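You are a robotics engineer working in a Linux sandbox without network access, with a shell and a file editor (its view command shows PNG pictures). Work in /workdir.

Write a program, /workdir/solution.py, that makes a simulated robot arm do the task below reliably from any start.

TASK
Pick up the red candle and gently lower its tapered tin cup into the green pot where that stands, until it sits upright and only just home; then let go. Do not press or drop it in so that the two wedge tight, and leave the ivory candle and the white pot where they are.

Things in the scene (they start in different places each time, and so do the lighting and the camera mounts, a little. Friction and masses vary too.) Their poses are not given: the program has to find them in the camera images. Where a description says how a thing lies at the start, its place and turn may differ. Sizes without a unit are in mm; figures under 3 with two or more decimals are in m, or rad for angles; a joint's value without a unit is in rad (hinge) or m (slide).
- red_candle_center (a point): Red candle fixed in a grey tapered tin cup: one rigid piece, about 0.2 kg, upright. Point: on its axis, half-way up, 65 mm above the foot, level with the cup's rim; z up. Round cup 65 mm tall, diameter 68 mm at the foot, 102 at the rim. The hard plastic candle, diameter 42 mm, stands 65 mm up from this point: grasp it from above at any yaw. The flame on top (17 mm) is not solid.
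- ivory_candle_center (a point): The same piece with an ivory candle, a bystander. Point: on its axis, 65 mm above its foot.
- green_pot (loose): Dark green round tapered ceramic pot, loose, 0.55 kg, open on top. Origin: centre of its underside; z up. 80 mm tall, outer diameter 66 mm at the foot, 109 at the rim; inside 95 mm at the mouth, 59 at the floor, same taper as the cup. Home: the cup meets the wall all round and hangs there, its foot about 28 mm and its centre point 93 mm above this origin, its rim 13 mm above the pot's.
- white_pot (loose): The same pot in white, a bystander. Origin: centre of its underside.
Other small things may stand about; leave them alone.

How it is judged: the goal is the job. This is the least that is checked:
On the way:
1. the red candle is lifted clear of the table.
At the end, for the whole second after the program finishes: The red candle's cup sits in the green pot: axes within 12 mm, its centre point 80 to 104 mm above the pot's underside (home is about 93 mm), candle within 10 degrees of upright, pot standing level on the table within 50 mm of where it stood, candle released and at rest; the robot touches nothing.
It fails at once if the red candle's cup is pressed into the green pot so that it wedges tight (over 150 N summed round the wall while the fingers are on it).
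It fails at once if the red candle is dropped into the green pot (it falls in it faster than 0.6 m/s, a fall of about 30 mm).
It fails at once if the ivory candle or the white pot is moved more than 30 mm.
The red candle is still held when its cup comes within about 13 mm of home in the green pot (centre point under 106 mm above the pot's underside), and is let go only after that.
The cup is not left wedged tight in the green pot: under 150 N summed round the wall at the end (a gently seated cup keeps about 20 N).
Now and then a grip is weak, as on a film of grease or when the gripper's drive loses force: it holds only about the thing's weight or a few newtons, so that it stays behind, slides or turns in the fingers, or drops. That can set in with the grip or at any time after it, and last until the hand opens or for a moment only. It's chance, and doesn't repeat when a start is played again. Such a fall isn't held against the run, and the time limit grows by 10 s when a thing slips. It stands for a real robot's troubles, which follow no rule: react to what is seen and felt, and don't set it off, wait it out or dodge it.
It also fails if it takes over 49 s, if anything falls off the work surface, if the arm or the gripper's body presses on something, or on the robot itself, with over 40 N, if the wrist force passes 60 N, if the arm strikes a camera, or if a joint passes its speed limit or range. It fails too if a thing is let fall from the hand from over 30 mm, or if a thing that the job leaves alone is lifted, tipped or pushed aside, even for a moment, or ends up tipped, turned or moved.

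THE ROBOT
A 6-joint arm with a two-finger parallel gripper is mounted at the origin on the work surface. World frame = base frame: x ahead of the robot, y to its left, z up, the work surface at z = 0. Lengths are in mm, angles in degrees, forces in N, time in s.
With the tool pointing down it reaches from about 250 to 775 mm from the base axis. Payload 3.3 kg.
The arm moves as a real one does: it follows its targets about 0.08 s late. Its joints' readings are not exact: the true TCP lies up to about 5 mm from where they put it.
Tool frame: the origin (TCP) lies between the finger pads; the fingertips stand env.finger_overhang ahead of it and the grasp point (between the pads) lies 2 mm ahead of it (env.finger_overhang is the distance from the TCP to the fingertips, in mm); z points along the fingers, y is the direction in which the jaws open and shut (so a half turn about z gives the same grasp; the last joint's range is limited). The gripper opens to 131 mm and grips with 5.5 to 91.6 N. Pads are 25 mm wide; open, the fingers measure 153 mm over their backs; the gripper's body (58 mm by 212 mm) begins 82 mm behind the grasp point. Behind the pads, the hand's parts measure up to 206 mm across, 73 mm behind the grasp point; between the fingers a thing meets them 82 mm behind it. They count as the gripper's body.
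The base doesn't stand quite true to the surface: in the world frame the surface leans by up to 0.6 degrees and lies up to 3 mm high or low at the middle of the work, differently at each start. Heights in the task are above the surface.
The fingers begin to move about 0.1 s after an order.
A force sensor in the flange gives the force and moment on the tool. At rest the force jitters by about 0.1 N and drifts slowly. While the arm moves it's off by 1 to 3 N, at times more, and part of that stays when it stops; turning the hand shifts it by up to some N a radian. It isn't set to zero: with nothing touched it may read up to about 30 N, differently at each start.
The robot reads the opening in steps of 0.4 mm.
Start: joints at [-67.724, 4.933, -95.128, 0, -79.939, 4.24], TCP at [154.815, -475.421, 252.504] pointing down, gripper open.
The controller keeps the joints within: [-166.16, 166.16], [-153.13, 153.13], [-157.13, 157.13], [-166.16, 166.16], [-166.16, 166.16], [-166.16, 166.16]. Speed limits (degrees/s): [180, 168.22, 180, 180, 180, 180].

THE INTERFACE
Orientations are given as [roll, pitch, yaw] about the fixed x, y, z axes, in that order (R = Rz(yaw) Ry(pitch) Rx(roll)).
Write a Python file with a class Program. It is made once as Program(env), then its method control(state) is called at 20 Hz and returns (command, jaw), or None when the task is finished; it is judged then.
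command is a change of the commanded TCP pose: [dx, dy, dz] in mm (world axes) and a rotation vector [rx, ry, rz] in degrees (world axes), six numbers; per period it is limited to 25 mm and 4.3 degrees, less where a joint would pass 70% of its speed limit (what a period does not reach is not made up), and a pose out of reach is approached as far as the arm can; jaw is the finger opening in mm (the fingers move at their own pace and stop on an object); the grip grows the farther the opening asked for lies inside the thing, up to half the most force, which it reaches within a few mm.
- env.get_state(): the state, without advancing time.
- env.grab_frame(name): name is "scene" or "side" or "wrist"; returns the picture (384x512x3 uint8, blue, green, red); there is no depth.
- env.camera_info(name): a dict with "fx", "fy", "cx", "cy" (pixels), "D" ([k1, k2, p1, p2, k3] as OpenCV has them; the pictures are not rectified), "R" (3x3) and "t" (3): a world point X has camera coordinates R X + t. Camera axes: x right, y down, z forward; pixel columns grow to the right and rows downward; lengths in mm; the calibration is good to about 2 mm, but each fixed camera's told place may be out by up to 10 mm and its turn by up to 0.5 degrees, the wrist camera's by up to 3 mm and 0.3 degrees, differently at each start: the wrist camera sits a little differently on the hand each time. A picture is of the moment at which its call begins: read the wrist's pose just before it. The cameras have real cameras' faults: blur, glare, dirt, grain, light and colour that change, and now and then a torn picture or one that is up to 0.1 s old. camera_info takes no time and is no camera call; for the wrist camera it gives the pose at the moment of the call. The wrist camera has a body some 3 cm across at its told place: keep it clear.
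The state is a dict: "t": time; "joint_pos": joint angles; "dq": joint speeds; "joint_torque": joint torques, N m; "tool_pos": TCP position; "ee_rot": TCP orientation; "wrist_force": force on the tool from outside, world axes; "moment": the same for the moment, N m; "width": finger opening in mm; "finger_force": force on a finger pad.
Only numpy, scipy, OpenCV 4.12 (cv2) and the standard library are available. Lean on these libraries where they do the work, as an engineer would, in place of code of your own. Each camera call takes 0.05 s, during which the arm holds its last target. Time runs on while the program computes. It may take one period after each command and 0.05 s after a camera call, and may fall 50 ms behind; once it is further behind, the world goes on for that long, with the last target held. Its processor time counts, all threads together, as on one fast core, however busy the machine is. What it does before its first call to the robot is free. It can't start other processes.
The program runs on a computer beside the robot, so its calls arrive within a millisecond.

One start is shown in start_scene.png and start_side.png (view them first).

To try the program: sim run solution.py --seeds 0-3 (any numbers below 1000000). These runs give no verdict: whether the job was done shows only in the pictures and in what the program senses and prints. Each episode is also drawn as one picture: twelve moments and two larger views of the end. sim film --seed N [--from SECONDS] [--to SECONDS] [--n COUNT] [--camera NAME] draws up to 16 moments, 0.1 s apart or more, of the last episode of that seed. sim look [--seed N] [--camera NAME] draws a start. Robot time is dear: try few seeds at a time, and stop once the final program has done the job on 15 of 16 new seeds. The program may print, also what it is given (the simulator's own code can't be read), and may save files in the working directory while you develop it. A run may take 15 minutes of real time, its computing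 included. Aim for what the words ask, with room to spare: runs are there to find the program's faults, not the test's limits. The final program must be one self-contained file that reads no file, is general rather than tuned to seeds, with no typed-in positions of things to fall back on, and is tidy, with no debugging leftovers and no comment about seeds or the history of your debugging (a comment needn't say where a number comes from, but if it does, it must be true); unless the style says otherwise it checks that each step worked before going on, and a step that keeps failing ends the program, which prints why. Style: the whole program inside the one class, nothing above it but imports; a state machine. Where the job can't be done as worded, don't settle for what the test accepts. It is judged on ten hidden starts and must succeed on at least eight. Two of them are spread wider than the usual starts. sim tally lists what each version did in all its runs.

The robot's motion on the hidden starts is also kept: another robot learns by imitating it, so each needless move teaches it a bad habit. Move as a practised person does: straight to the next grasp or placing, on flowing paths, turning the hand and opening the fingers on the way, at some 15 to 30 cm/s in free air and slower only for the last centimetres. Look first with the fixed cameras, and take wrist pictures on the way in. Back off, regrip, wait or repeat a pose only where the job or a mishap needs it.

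View /workdir/start_scene.png

View /workdir/start_side.png

```bash
cd /workdir; ls -la; sim --help; sim run --help; sim look --help; nproc; python3 -c "import cv2,scipy,numpy;print(cv2.__version__,scipy.__version__,numpy.__version__)"
```

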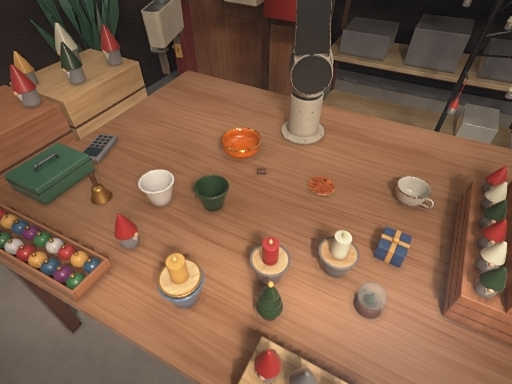

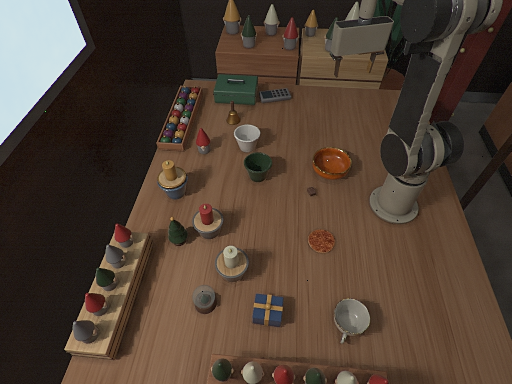

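```text
total 576
drwxr-xr-x  3 agent agent   4096 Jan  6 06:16 .
drwxr-xr-x 23 root  root    4096 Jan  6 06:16 ..
drwxr-xr-x  2 agent agent   4096 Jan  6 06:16 pics
-rw-r--r--  1 agent agent 275182 Jan  1  1970 start_scene.png
-rw-r--r--  1 agent agent 295099 Jan  1  1970 start_side.png
usage: sim [-h] {run,look,film,tally} ...

positional arguments:
  {run,look,film,tally}

options:
  -h, --help            show this help message and exit
usage: sim run [-h] [--seeds SEEDS] [--film] program

positional arguments:
  program

options:
  -h, --help     show this help message and exit
  --seeds SEEDS
  --film
usage: sim look [-h] [--seed SEED] [--camera CAMERA]

options:
  -h, --help       show this help message and exit
  --seed SEED
  --camera CAMERA
4
4.12.0 1.16.1 2.3.5
```

```bash
cd /workdir; for s in 0 1 2 3 4 5; do sim look --seed $s; done; sim look --seed 0 --camera wrist; ls -la pics; sim tally
```

```text
picture: /workdir/pics/look_1.png
picture: /workdir/pics/look_2.png
picture: /workdir/pics/look_3.png
picture: /workdir/pics/look_4.png
picture: /workdir/pics/look_5.png
picture: /workdir/pics/look_6.png
picture: /workdir/pics/look_7.png
total 2264
drwxr-xr-x 2 agent agent   4096 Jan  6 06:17 .
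drwxr-xr-x 3 agent agent   4096 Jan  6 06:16 ..
-rw-r--r-- 1 agent agent 438227 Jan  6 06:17 look_1.png
-rw-r--r-- 1 agent agent 267188 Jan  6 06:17 look_2.png
-rw-r--r-- 1 agent agent 265884 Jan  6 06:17 look_3.png
-rw-r--r-- 1 agent agent 260715 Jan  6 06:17 look_4.png
-rw-r--r-- 1 agent agent 277510 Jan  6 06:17 look_5.png
-rw-r--r-- 1 agent agent 449371 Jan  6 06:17 look_6.png
-rw-r--r-- 1 agent agent 343879 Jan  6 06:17 look_7.png
no runs yet
```

```bash
cd /workdir; python3 -c "
import cv2,numpy as np
im=[cv2.imread(f'pics/look_{i}.png') for i in range(1,8)]
print([i.shape for i in im])
cv2.imwrite('m.png',np.vstack([np.hstack(im[0:3]),np.hstack(im[3:6])]))"
```

View /workdir/m.png

View /workdir/pics/look_7.png

```text
[(384, 512, 3), (384, 512, 3), (384, 512, 3), (384, 512, 3), (384, 512, 3), (384, 512, 3), (384, 512, 3)]
```

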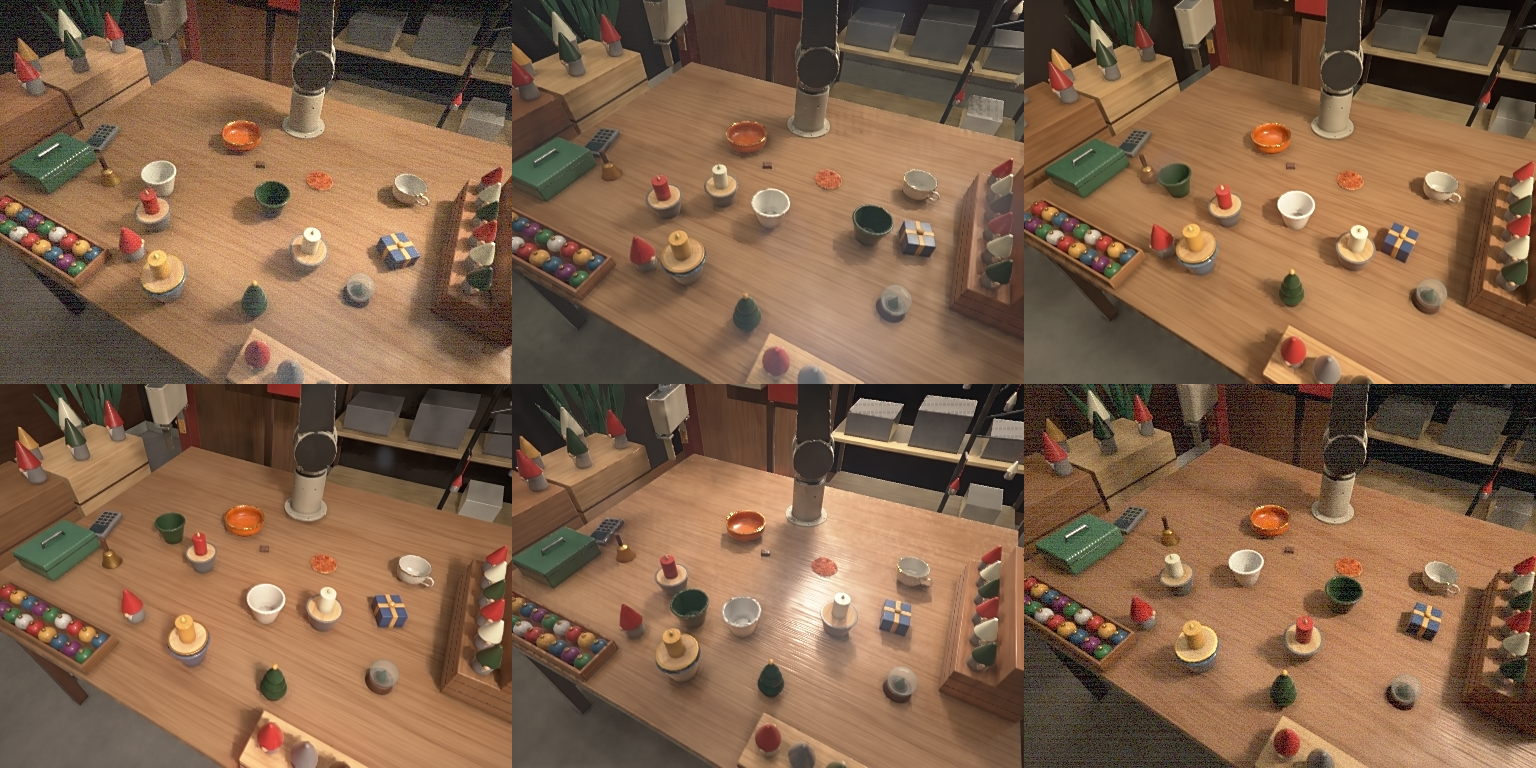

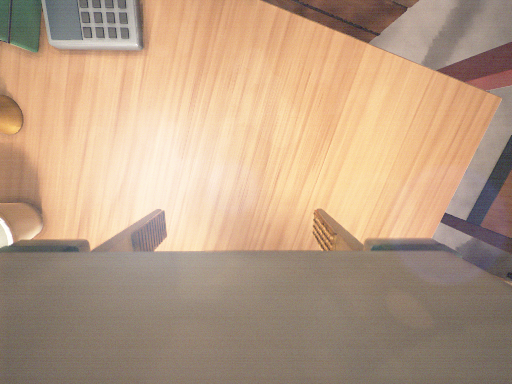

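```bash
cd /workdir; mkdir -p dev data; cat > dev/probe.py <<'E'
import numpy as np, cv2, pickle, time, os
class Program:
    def __init__(s, env):
        s.env=env
        d={'state':env.get_state()}
        for n in ('scene','side','wrist'):
            d[n]=(env.camera_info(n),[env.grab_frame(n) for _ in range(2)])
        k=len(os.listdir('/workdir/data'))
        pickle.dump(d,open(f'/workdir/data/p{k}.pkl','wb'))
        if k==0:
            print(d['state'],env.finger_overhang)
            for n in ('scene','side','wrist'): print(n,d[n][0])
    def control(s,st): return None
E
sim run dev/probe.py --seeds 0; ls data
```

```text
seed 0: ran (1.6 s)
  peaks (forces smoothed over 0.04 s; joint_speed as a share of its limit): {'wrist_N': 0.03, 'joint_speed': 0.0}
  printed:
    {'t': 0.0, 'joint_pos': array([-6.77243798e+01,  4.95526769e+00, -9.51546203e+01,  6.74148782e-03,
           -7.99391850e+01,  4.23769280e+00]), 'dq': array([ 0.05173712, -0.03166236, -0.10743999, -0.02858018, -0.09582663,
           -0.00231242]), 'joint_torque': array([-2.91603244e-02, -2.21038543e+01,  2.30611859e+01, -1.00636481e+00,
            5.54381944e-03,  1.58040569e-02]), 'tool_pos': array([ 154.7664894 , -475.21908519,  252.09165972]), 'ee_rot': array([-1.79997008e+02,  4.94293706e-02, -7.19632519e+01]), 'wrist_force': array([ 2.87812869,  5.36489403, -8.97555248]), 'moment': array([ 0.17965743, -0.01241757,  0.05099436]), 'finger_force': 0.0, 'width': 131.328} 14.0
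    scene {'fx': 327.84000000000003, 'fy': 327.84000000000003, 'cx': 253.34, 'cy': 196.54000000000002, 'D': array([0.05, 0.  , 0.  , 0.  , 0.  ]), 'R': array([[-0.49027766,  0.87142612,  0.01563131],
           [ 0.63652961,  0.37025725, -0.67656458],
           [-0.59536365, -0.32175471, -0.73621738]]), 't': array([ 194.7472592 , -276.48406531, 1344.0644027 ])}
    side {'fx': 330.74133333333333, 'fy': 330.74133333333333, 'cx': 255.5, 'cy': 191.5, 'D': array([-0.,  0.,  0.,  0.,  0.]), 'R': array([[-0.99371547, -0.11071571,  0.01648005],
           [-0.09548846,  0.7616438 , -0.64092174],
           [ 0.05840818, -0.6384675 , -0.7674293 ]]), 't': array([ 493.49458089,   65.30649727, 1181.99297707])}
    wrist {'fx': 215.68, 'fy': 230.688, 'cx': 255.24400000000003, 'cy': 190.476, 'D': array([0., 0., 0., 0., 0.]), 'R': array([[-9.50907794e-01, -3.09474123e-01, -3.66203600e-04],
           [-3.01364668e-01,  9.25719809e-01,  2.28521710e-01],
           [-7.03825538e-02,  2.17413436e-01, -9.73538748e-01]]), 't': array([-15.7887929 , 456.70113098, 540.29622713])}
1 run
p0.pkl
```

```bash
cd /workdir; cat > dev/a.py <<'E'
import pickle,numpy as np,cv2
from scipy.spatial.transform import Rotation as Ro
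np.set_printoptions(precision=3,suppress=True)
d=pickle.load(open('data/p0.pkl','rb'))
st=d['state'];Rt=Ro.from_euler('xyz',st['ee_rot'],degrees=True).as_matrix()
for n in ('scene','side','wrist'):
    c=d[n][0];C=-c['R'].T@c['t'];print(n,C)
print(Rt.T@(C-st['tool_pos']));print(Rt.T@c['R'].T)
ims=[]
for n in ('scene','side'):
    c=d[n][0];im=cv2.resize(d[n][1][0],None,fx=2,fy=2,interpolation=cv2.INTER_CUBIC)
    K=np.array([[c['fx'],0,c['cx']],[0,c['fy'],c['cy']],[0,0,1]])
    for x in range(0,901,100):
        for y in range(-600,601,100):
            p=cv2.projectPoints(np.array([[x,y,0.]]),cv2.Rodrigues(c['R'])[0],c['t'],K,c['D'])[0].ravel()*2+.5
            cv2.circle(im,tuple(int(v) for v in p),2,(255,255,0),-1)
            cv2.putText(im,f'{x//100},{y//100}',tuple(int(v) for v in p),0,.35,(255,255,255))
    ims.append(im)
cv2.imwrite('m.png',np.hstack(ims))
E
python3 dev/a.py
```

View /workdir/m.png

```text
scene [1071.678  365.121  799.42 ]
side [427.591 759.561 940.82 ]
wrist [ 160.647 -545.131  421.627]
[  68.151   16.046 -169.595]
[[-0.    -0.974 -0.228]
 [ 1.    -0.    -0.   ]
 [ 0.    -0.228  0.974]]
```

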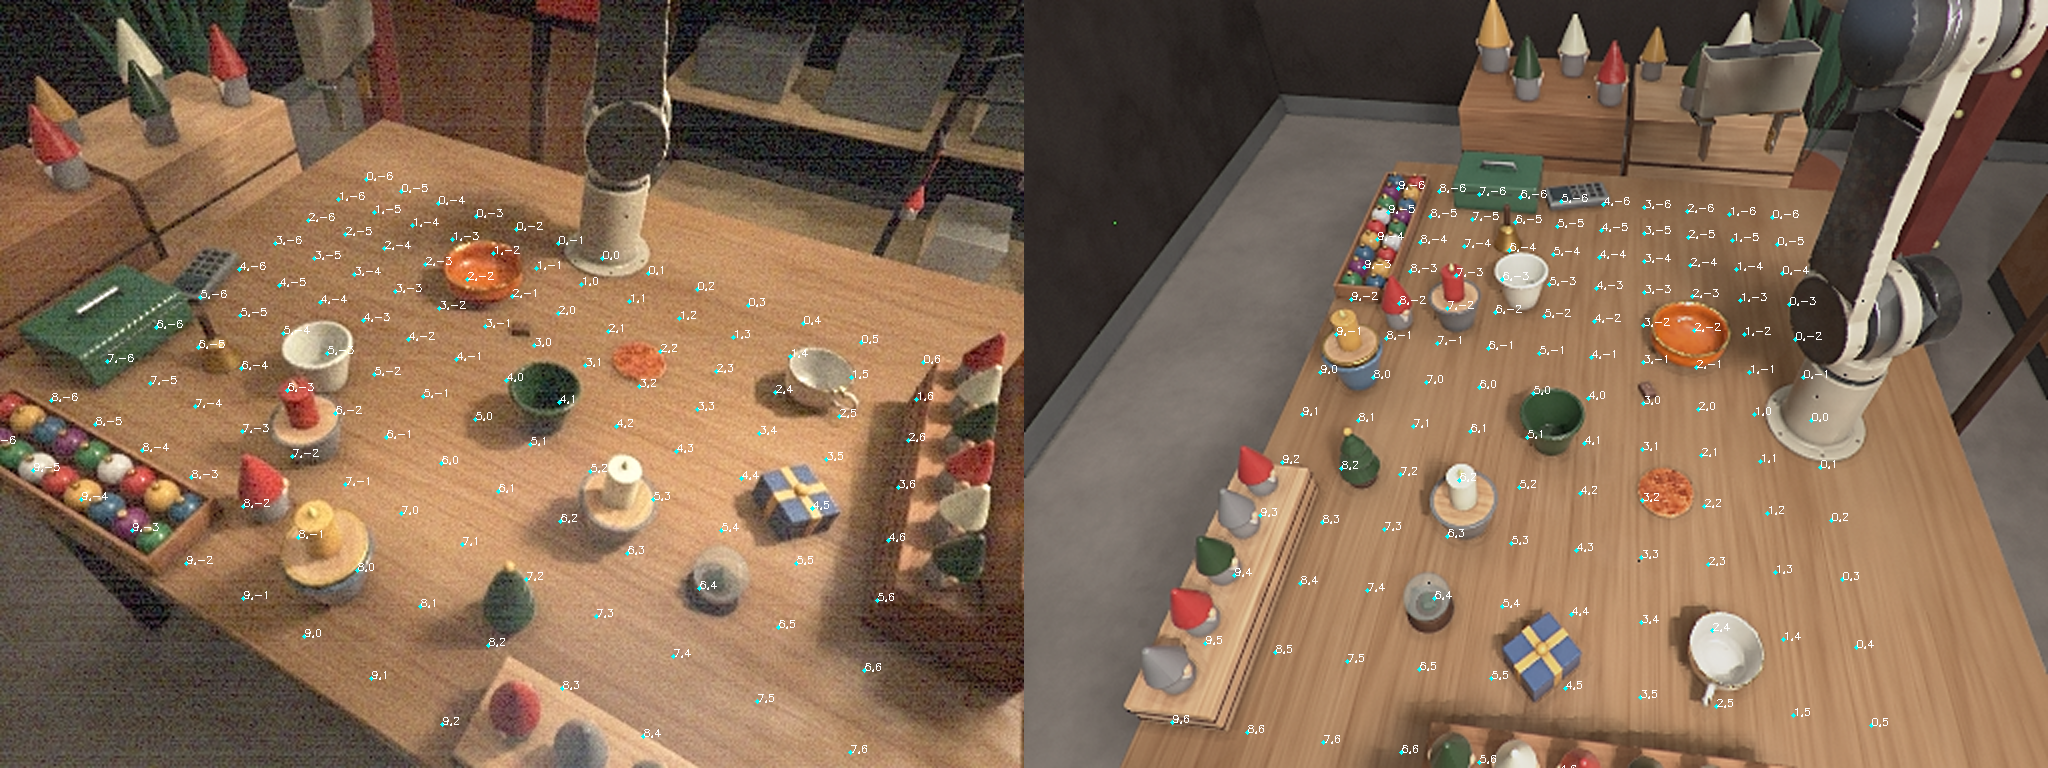

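```bash
cd /workdir; mkdir -p looks; for s in $(seq 0 23); do for c in scene side; do f=$(sim look --seed $s --camera $c | awk '{print $2}'); mv $f looks/${c}_$s.png; done; done
python3 -c "
import cv2,numpy as np
im=[cv2.imread(f'looks/side_{i}.png')[90:330,110:380] for i in range(24)]
cv2.imwrite('m.png',cv2.resize(np.vstack([np.hstack(im[i:i+6]) for i in range(0,24,6)]),None,fx=1.2,fy=1.2))
im=[cv2.imread(f'looks/scene_{i}.png')[110:330,80:440] for i in range(24)]
cv2.imwrite('m2.png',np.vstack([np.hstack(im[i:i+4]) for i in range(0,24,4)]))"
```

View /workdir/m.png

View /workdir/m2.png

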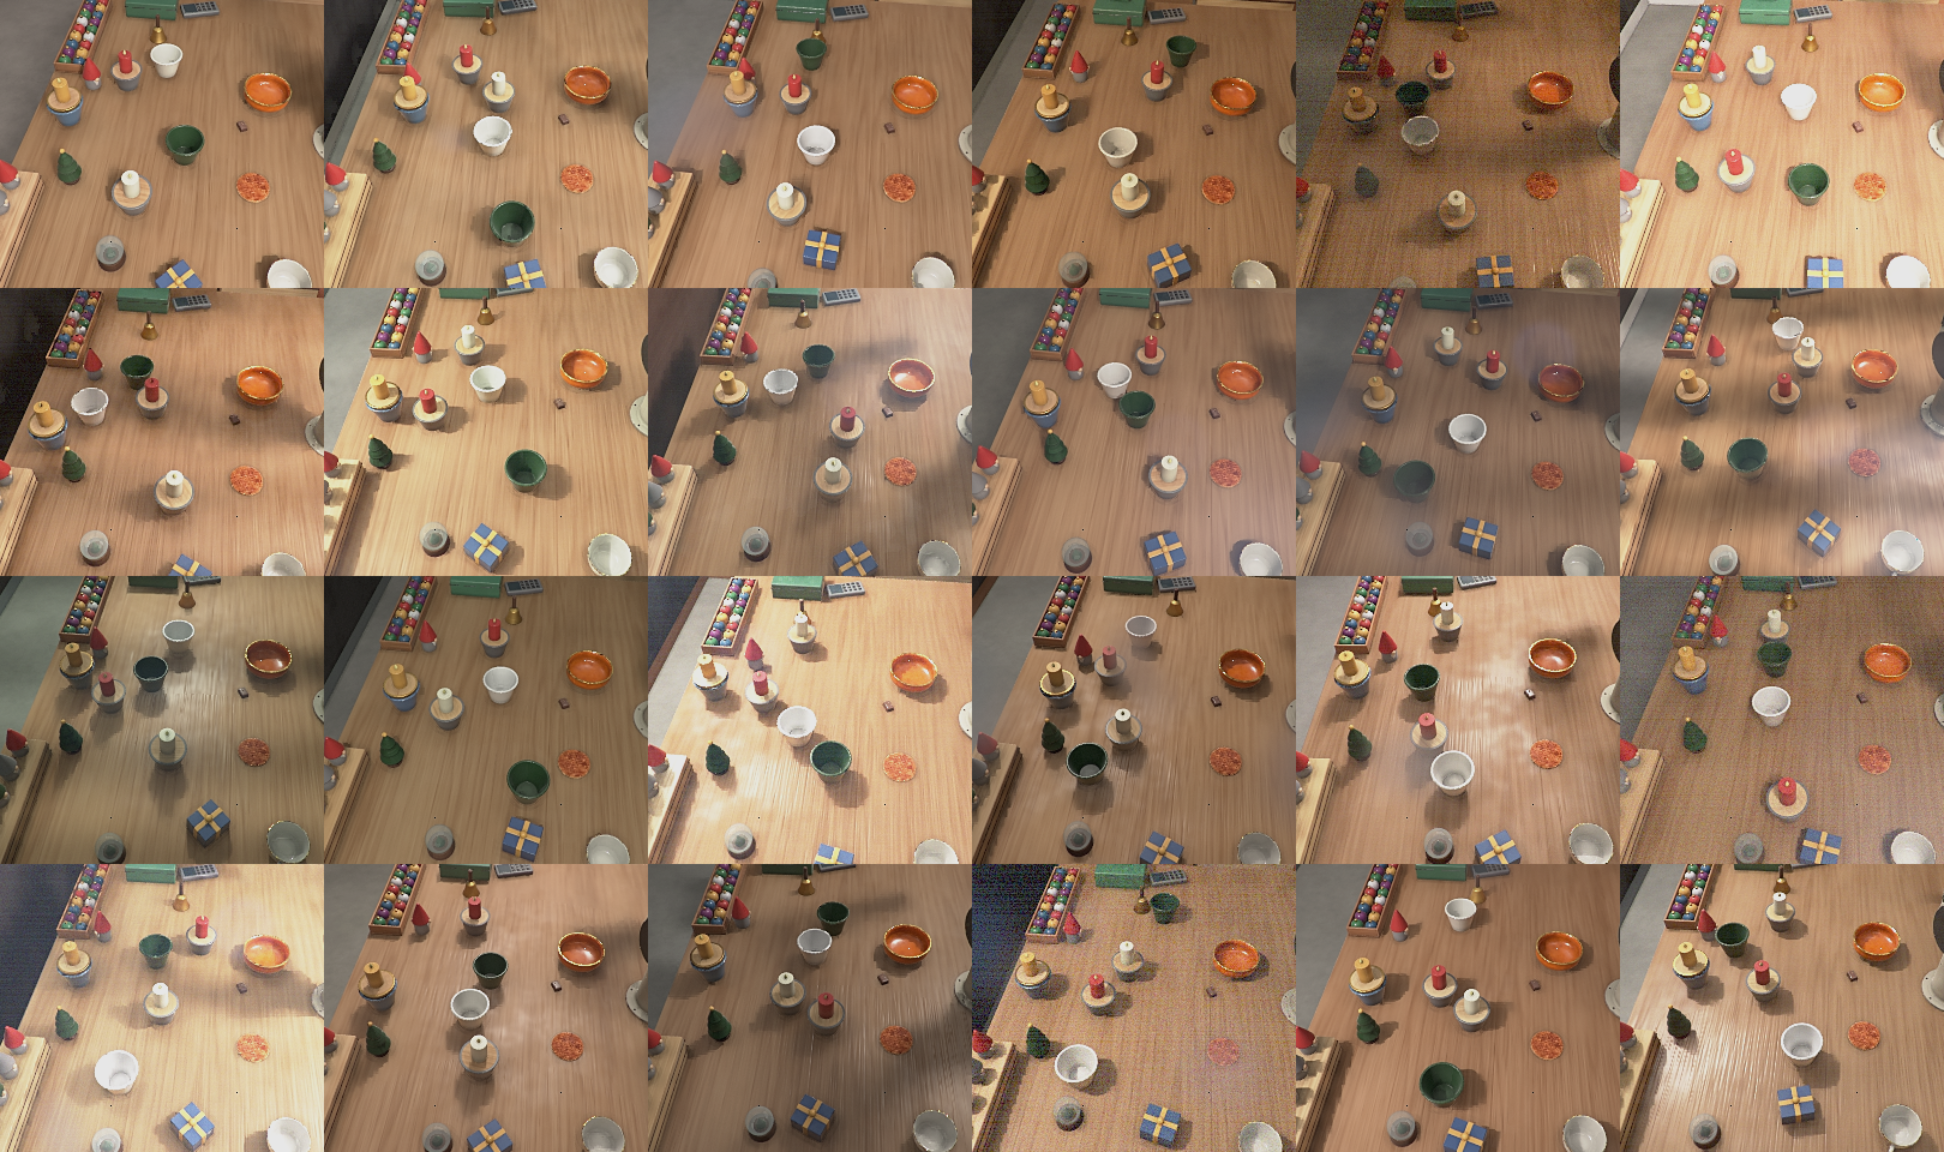

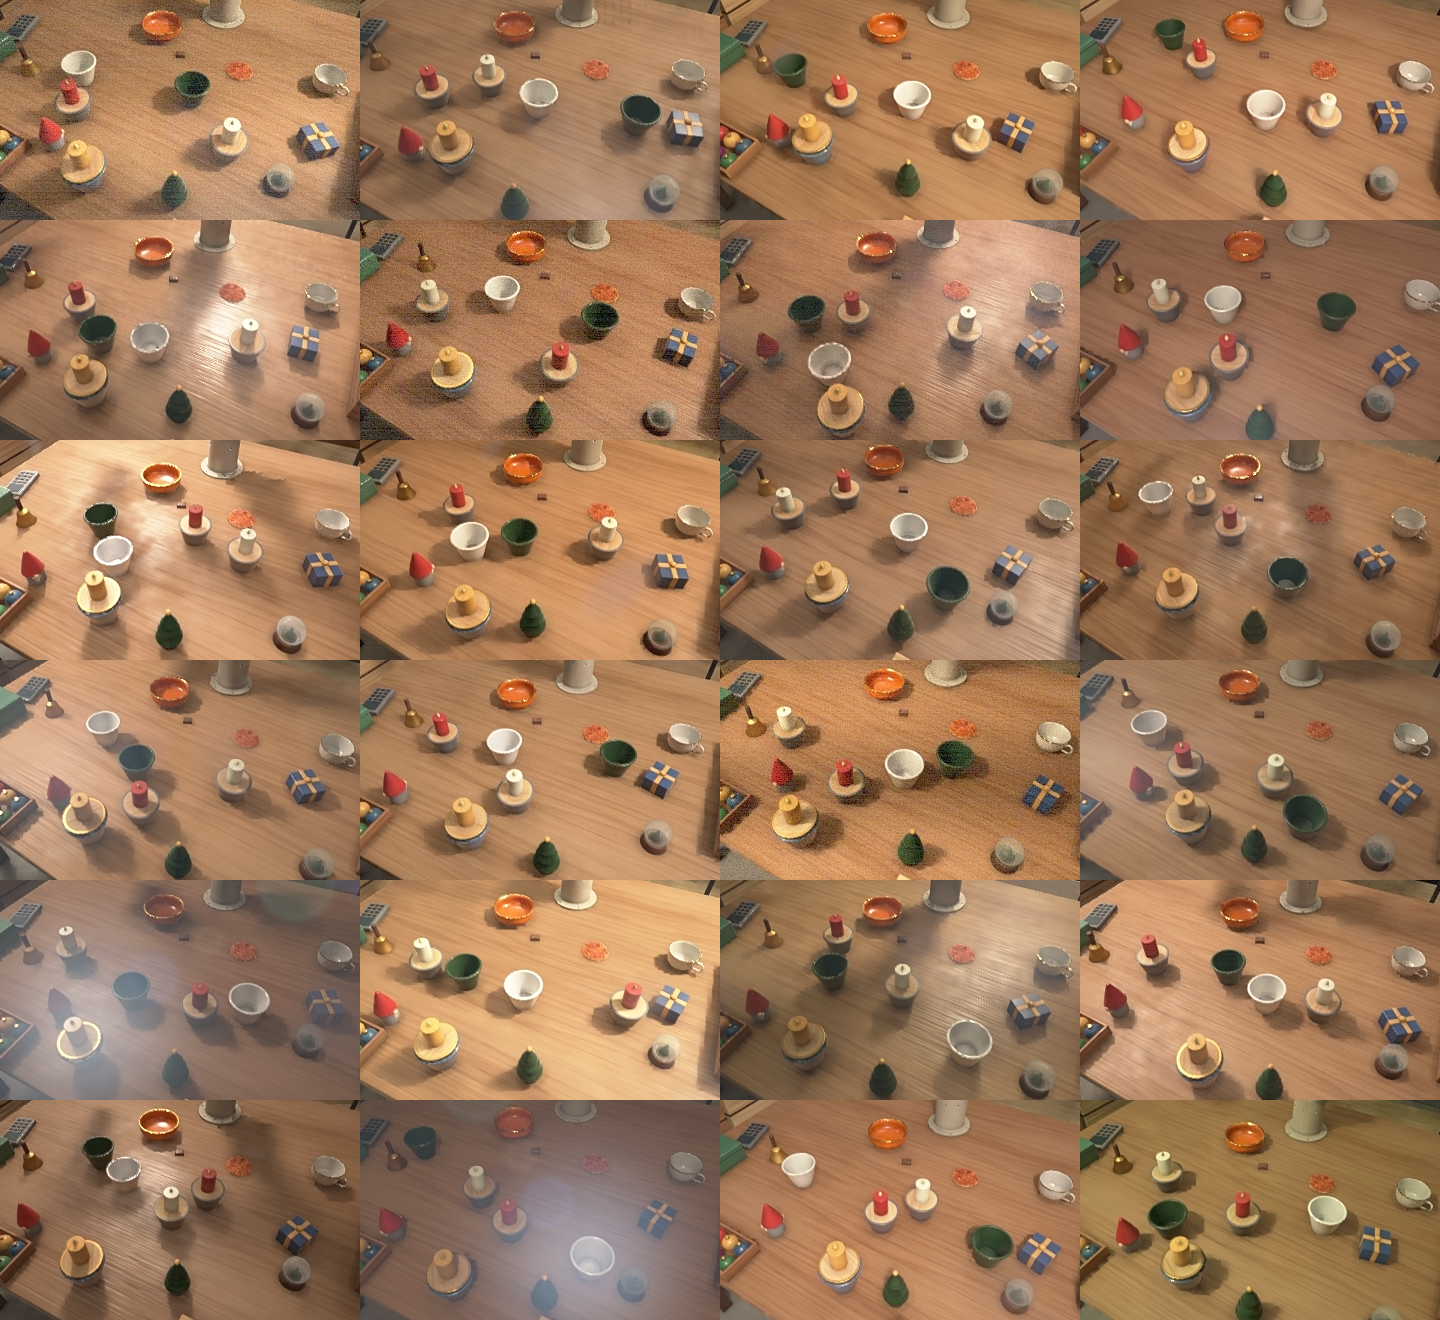

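```bash
cd /workdir; cat > dev/f.py <<'E'
import cv2,numpy as np
def feats(im):
    sm=cv2.GaussianBlur(im.astype(np.float32),(0,0),1.0)
    bg=cv2.resize(cv2.medianBlur(cv2.resize(im,None,fx=.25,fy=.25,interpolation=cv2.INTER_AREA),21),im.shape[1::-1]).astype(np.float32)
    b,g,r=cv2.split(np.log((sm+15)/(bg+15)))
    red=np.minimum(r-2*g+b, 1.5*(r-g)+.1)
    green=np.minimum(np.minimum(2*(g-r),-r), 2*(2*g-r-b)+.3)
    grey=(b-r)
    return red,green,grey
if __name__=='__main__':
  rows=[]
  for c,s in [('scene',0),('scene',11),('scene',16),('scene',21),('side',4),('side',12),('side',15),('side',21)]:
    im=cv2.imread(f'looks/{c}_{s}.png');f=feats(im)
    rows.append(np.hstack([im]+[cv2.cvtColor(np.clip(x*300+40,0,255).astype(np.uint8),cv2.COLOR_GRAY2BGR) for x in f])[100:330])
  cv2.imwrite('m.png',np.vstack(rows))
E
python3 dev/f.py
```

View /workdir/m.png

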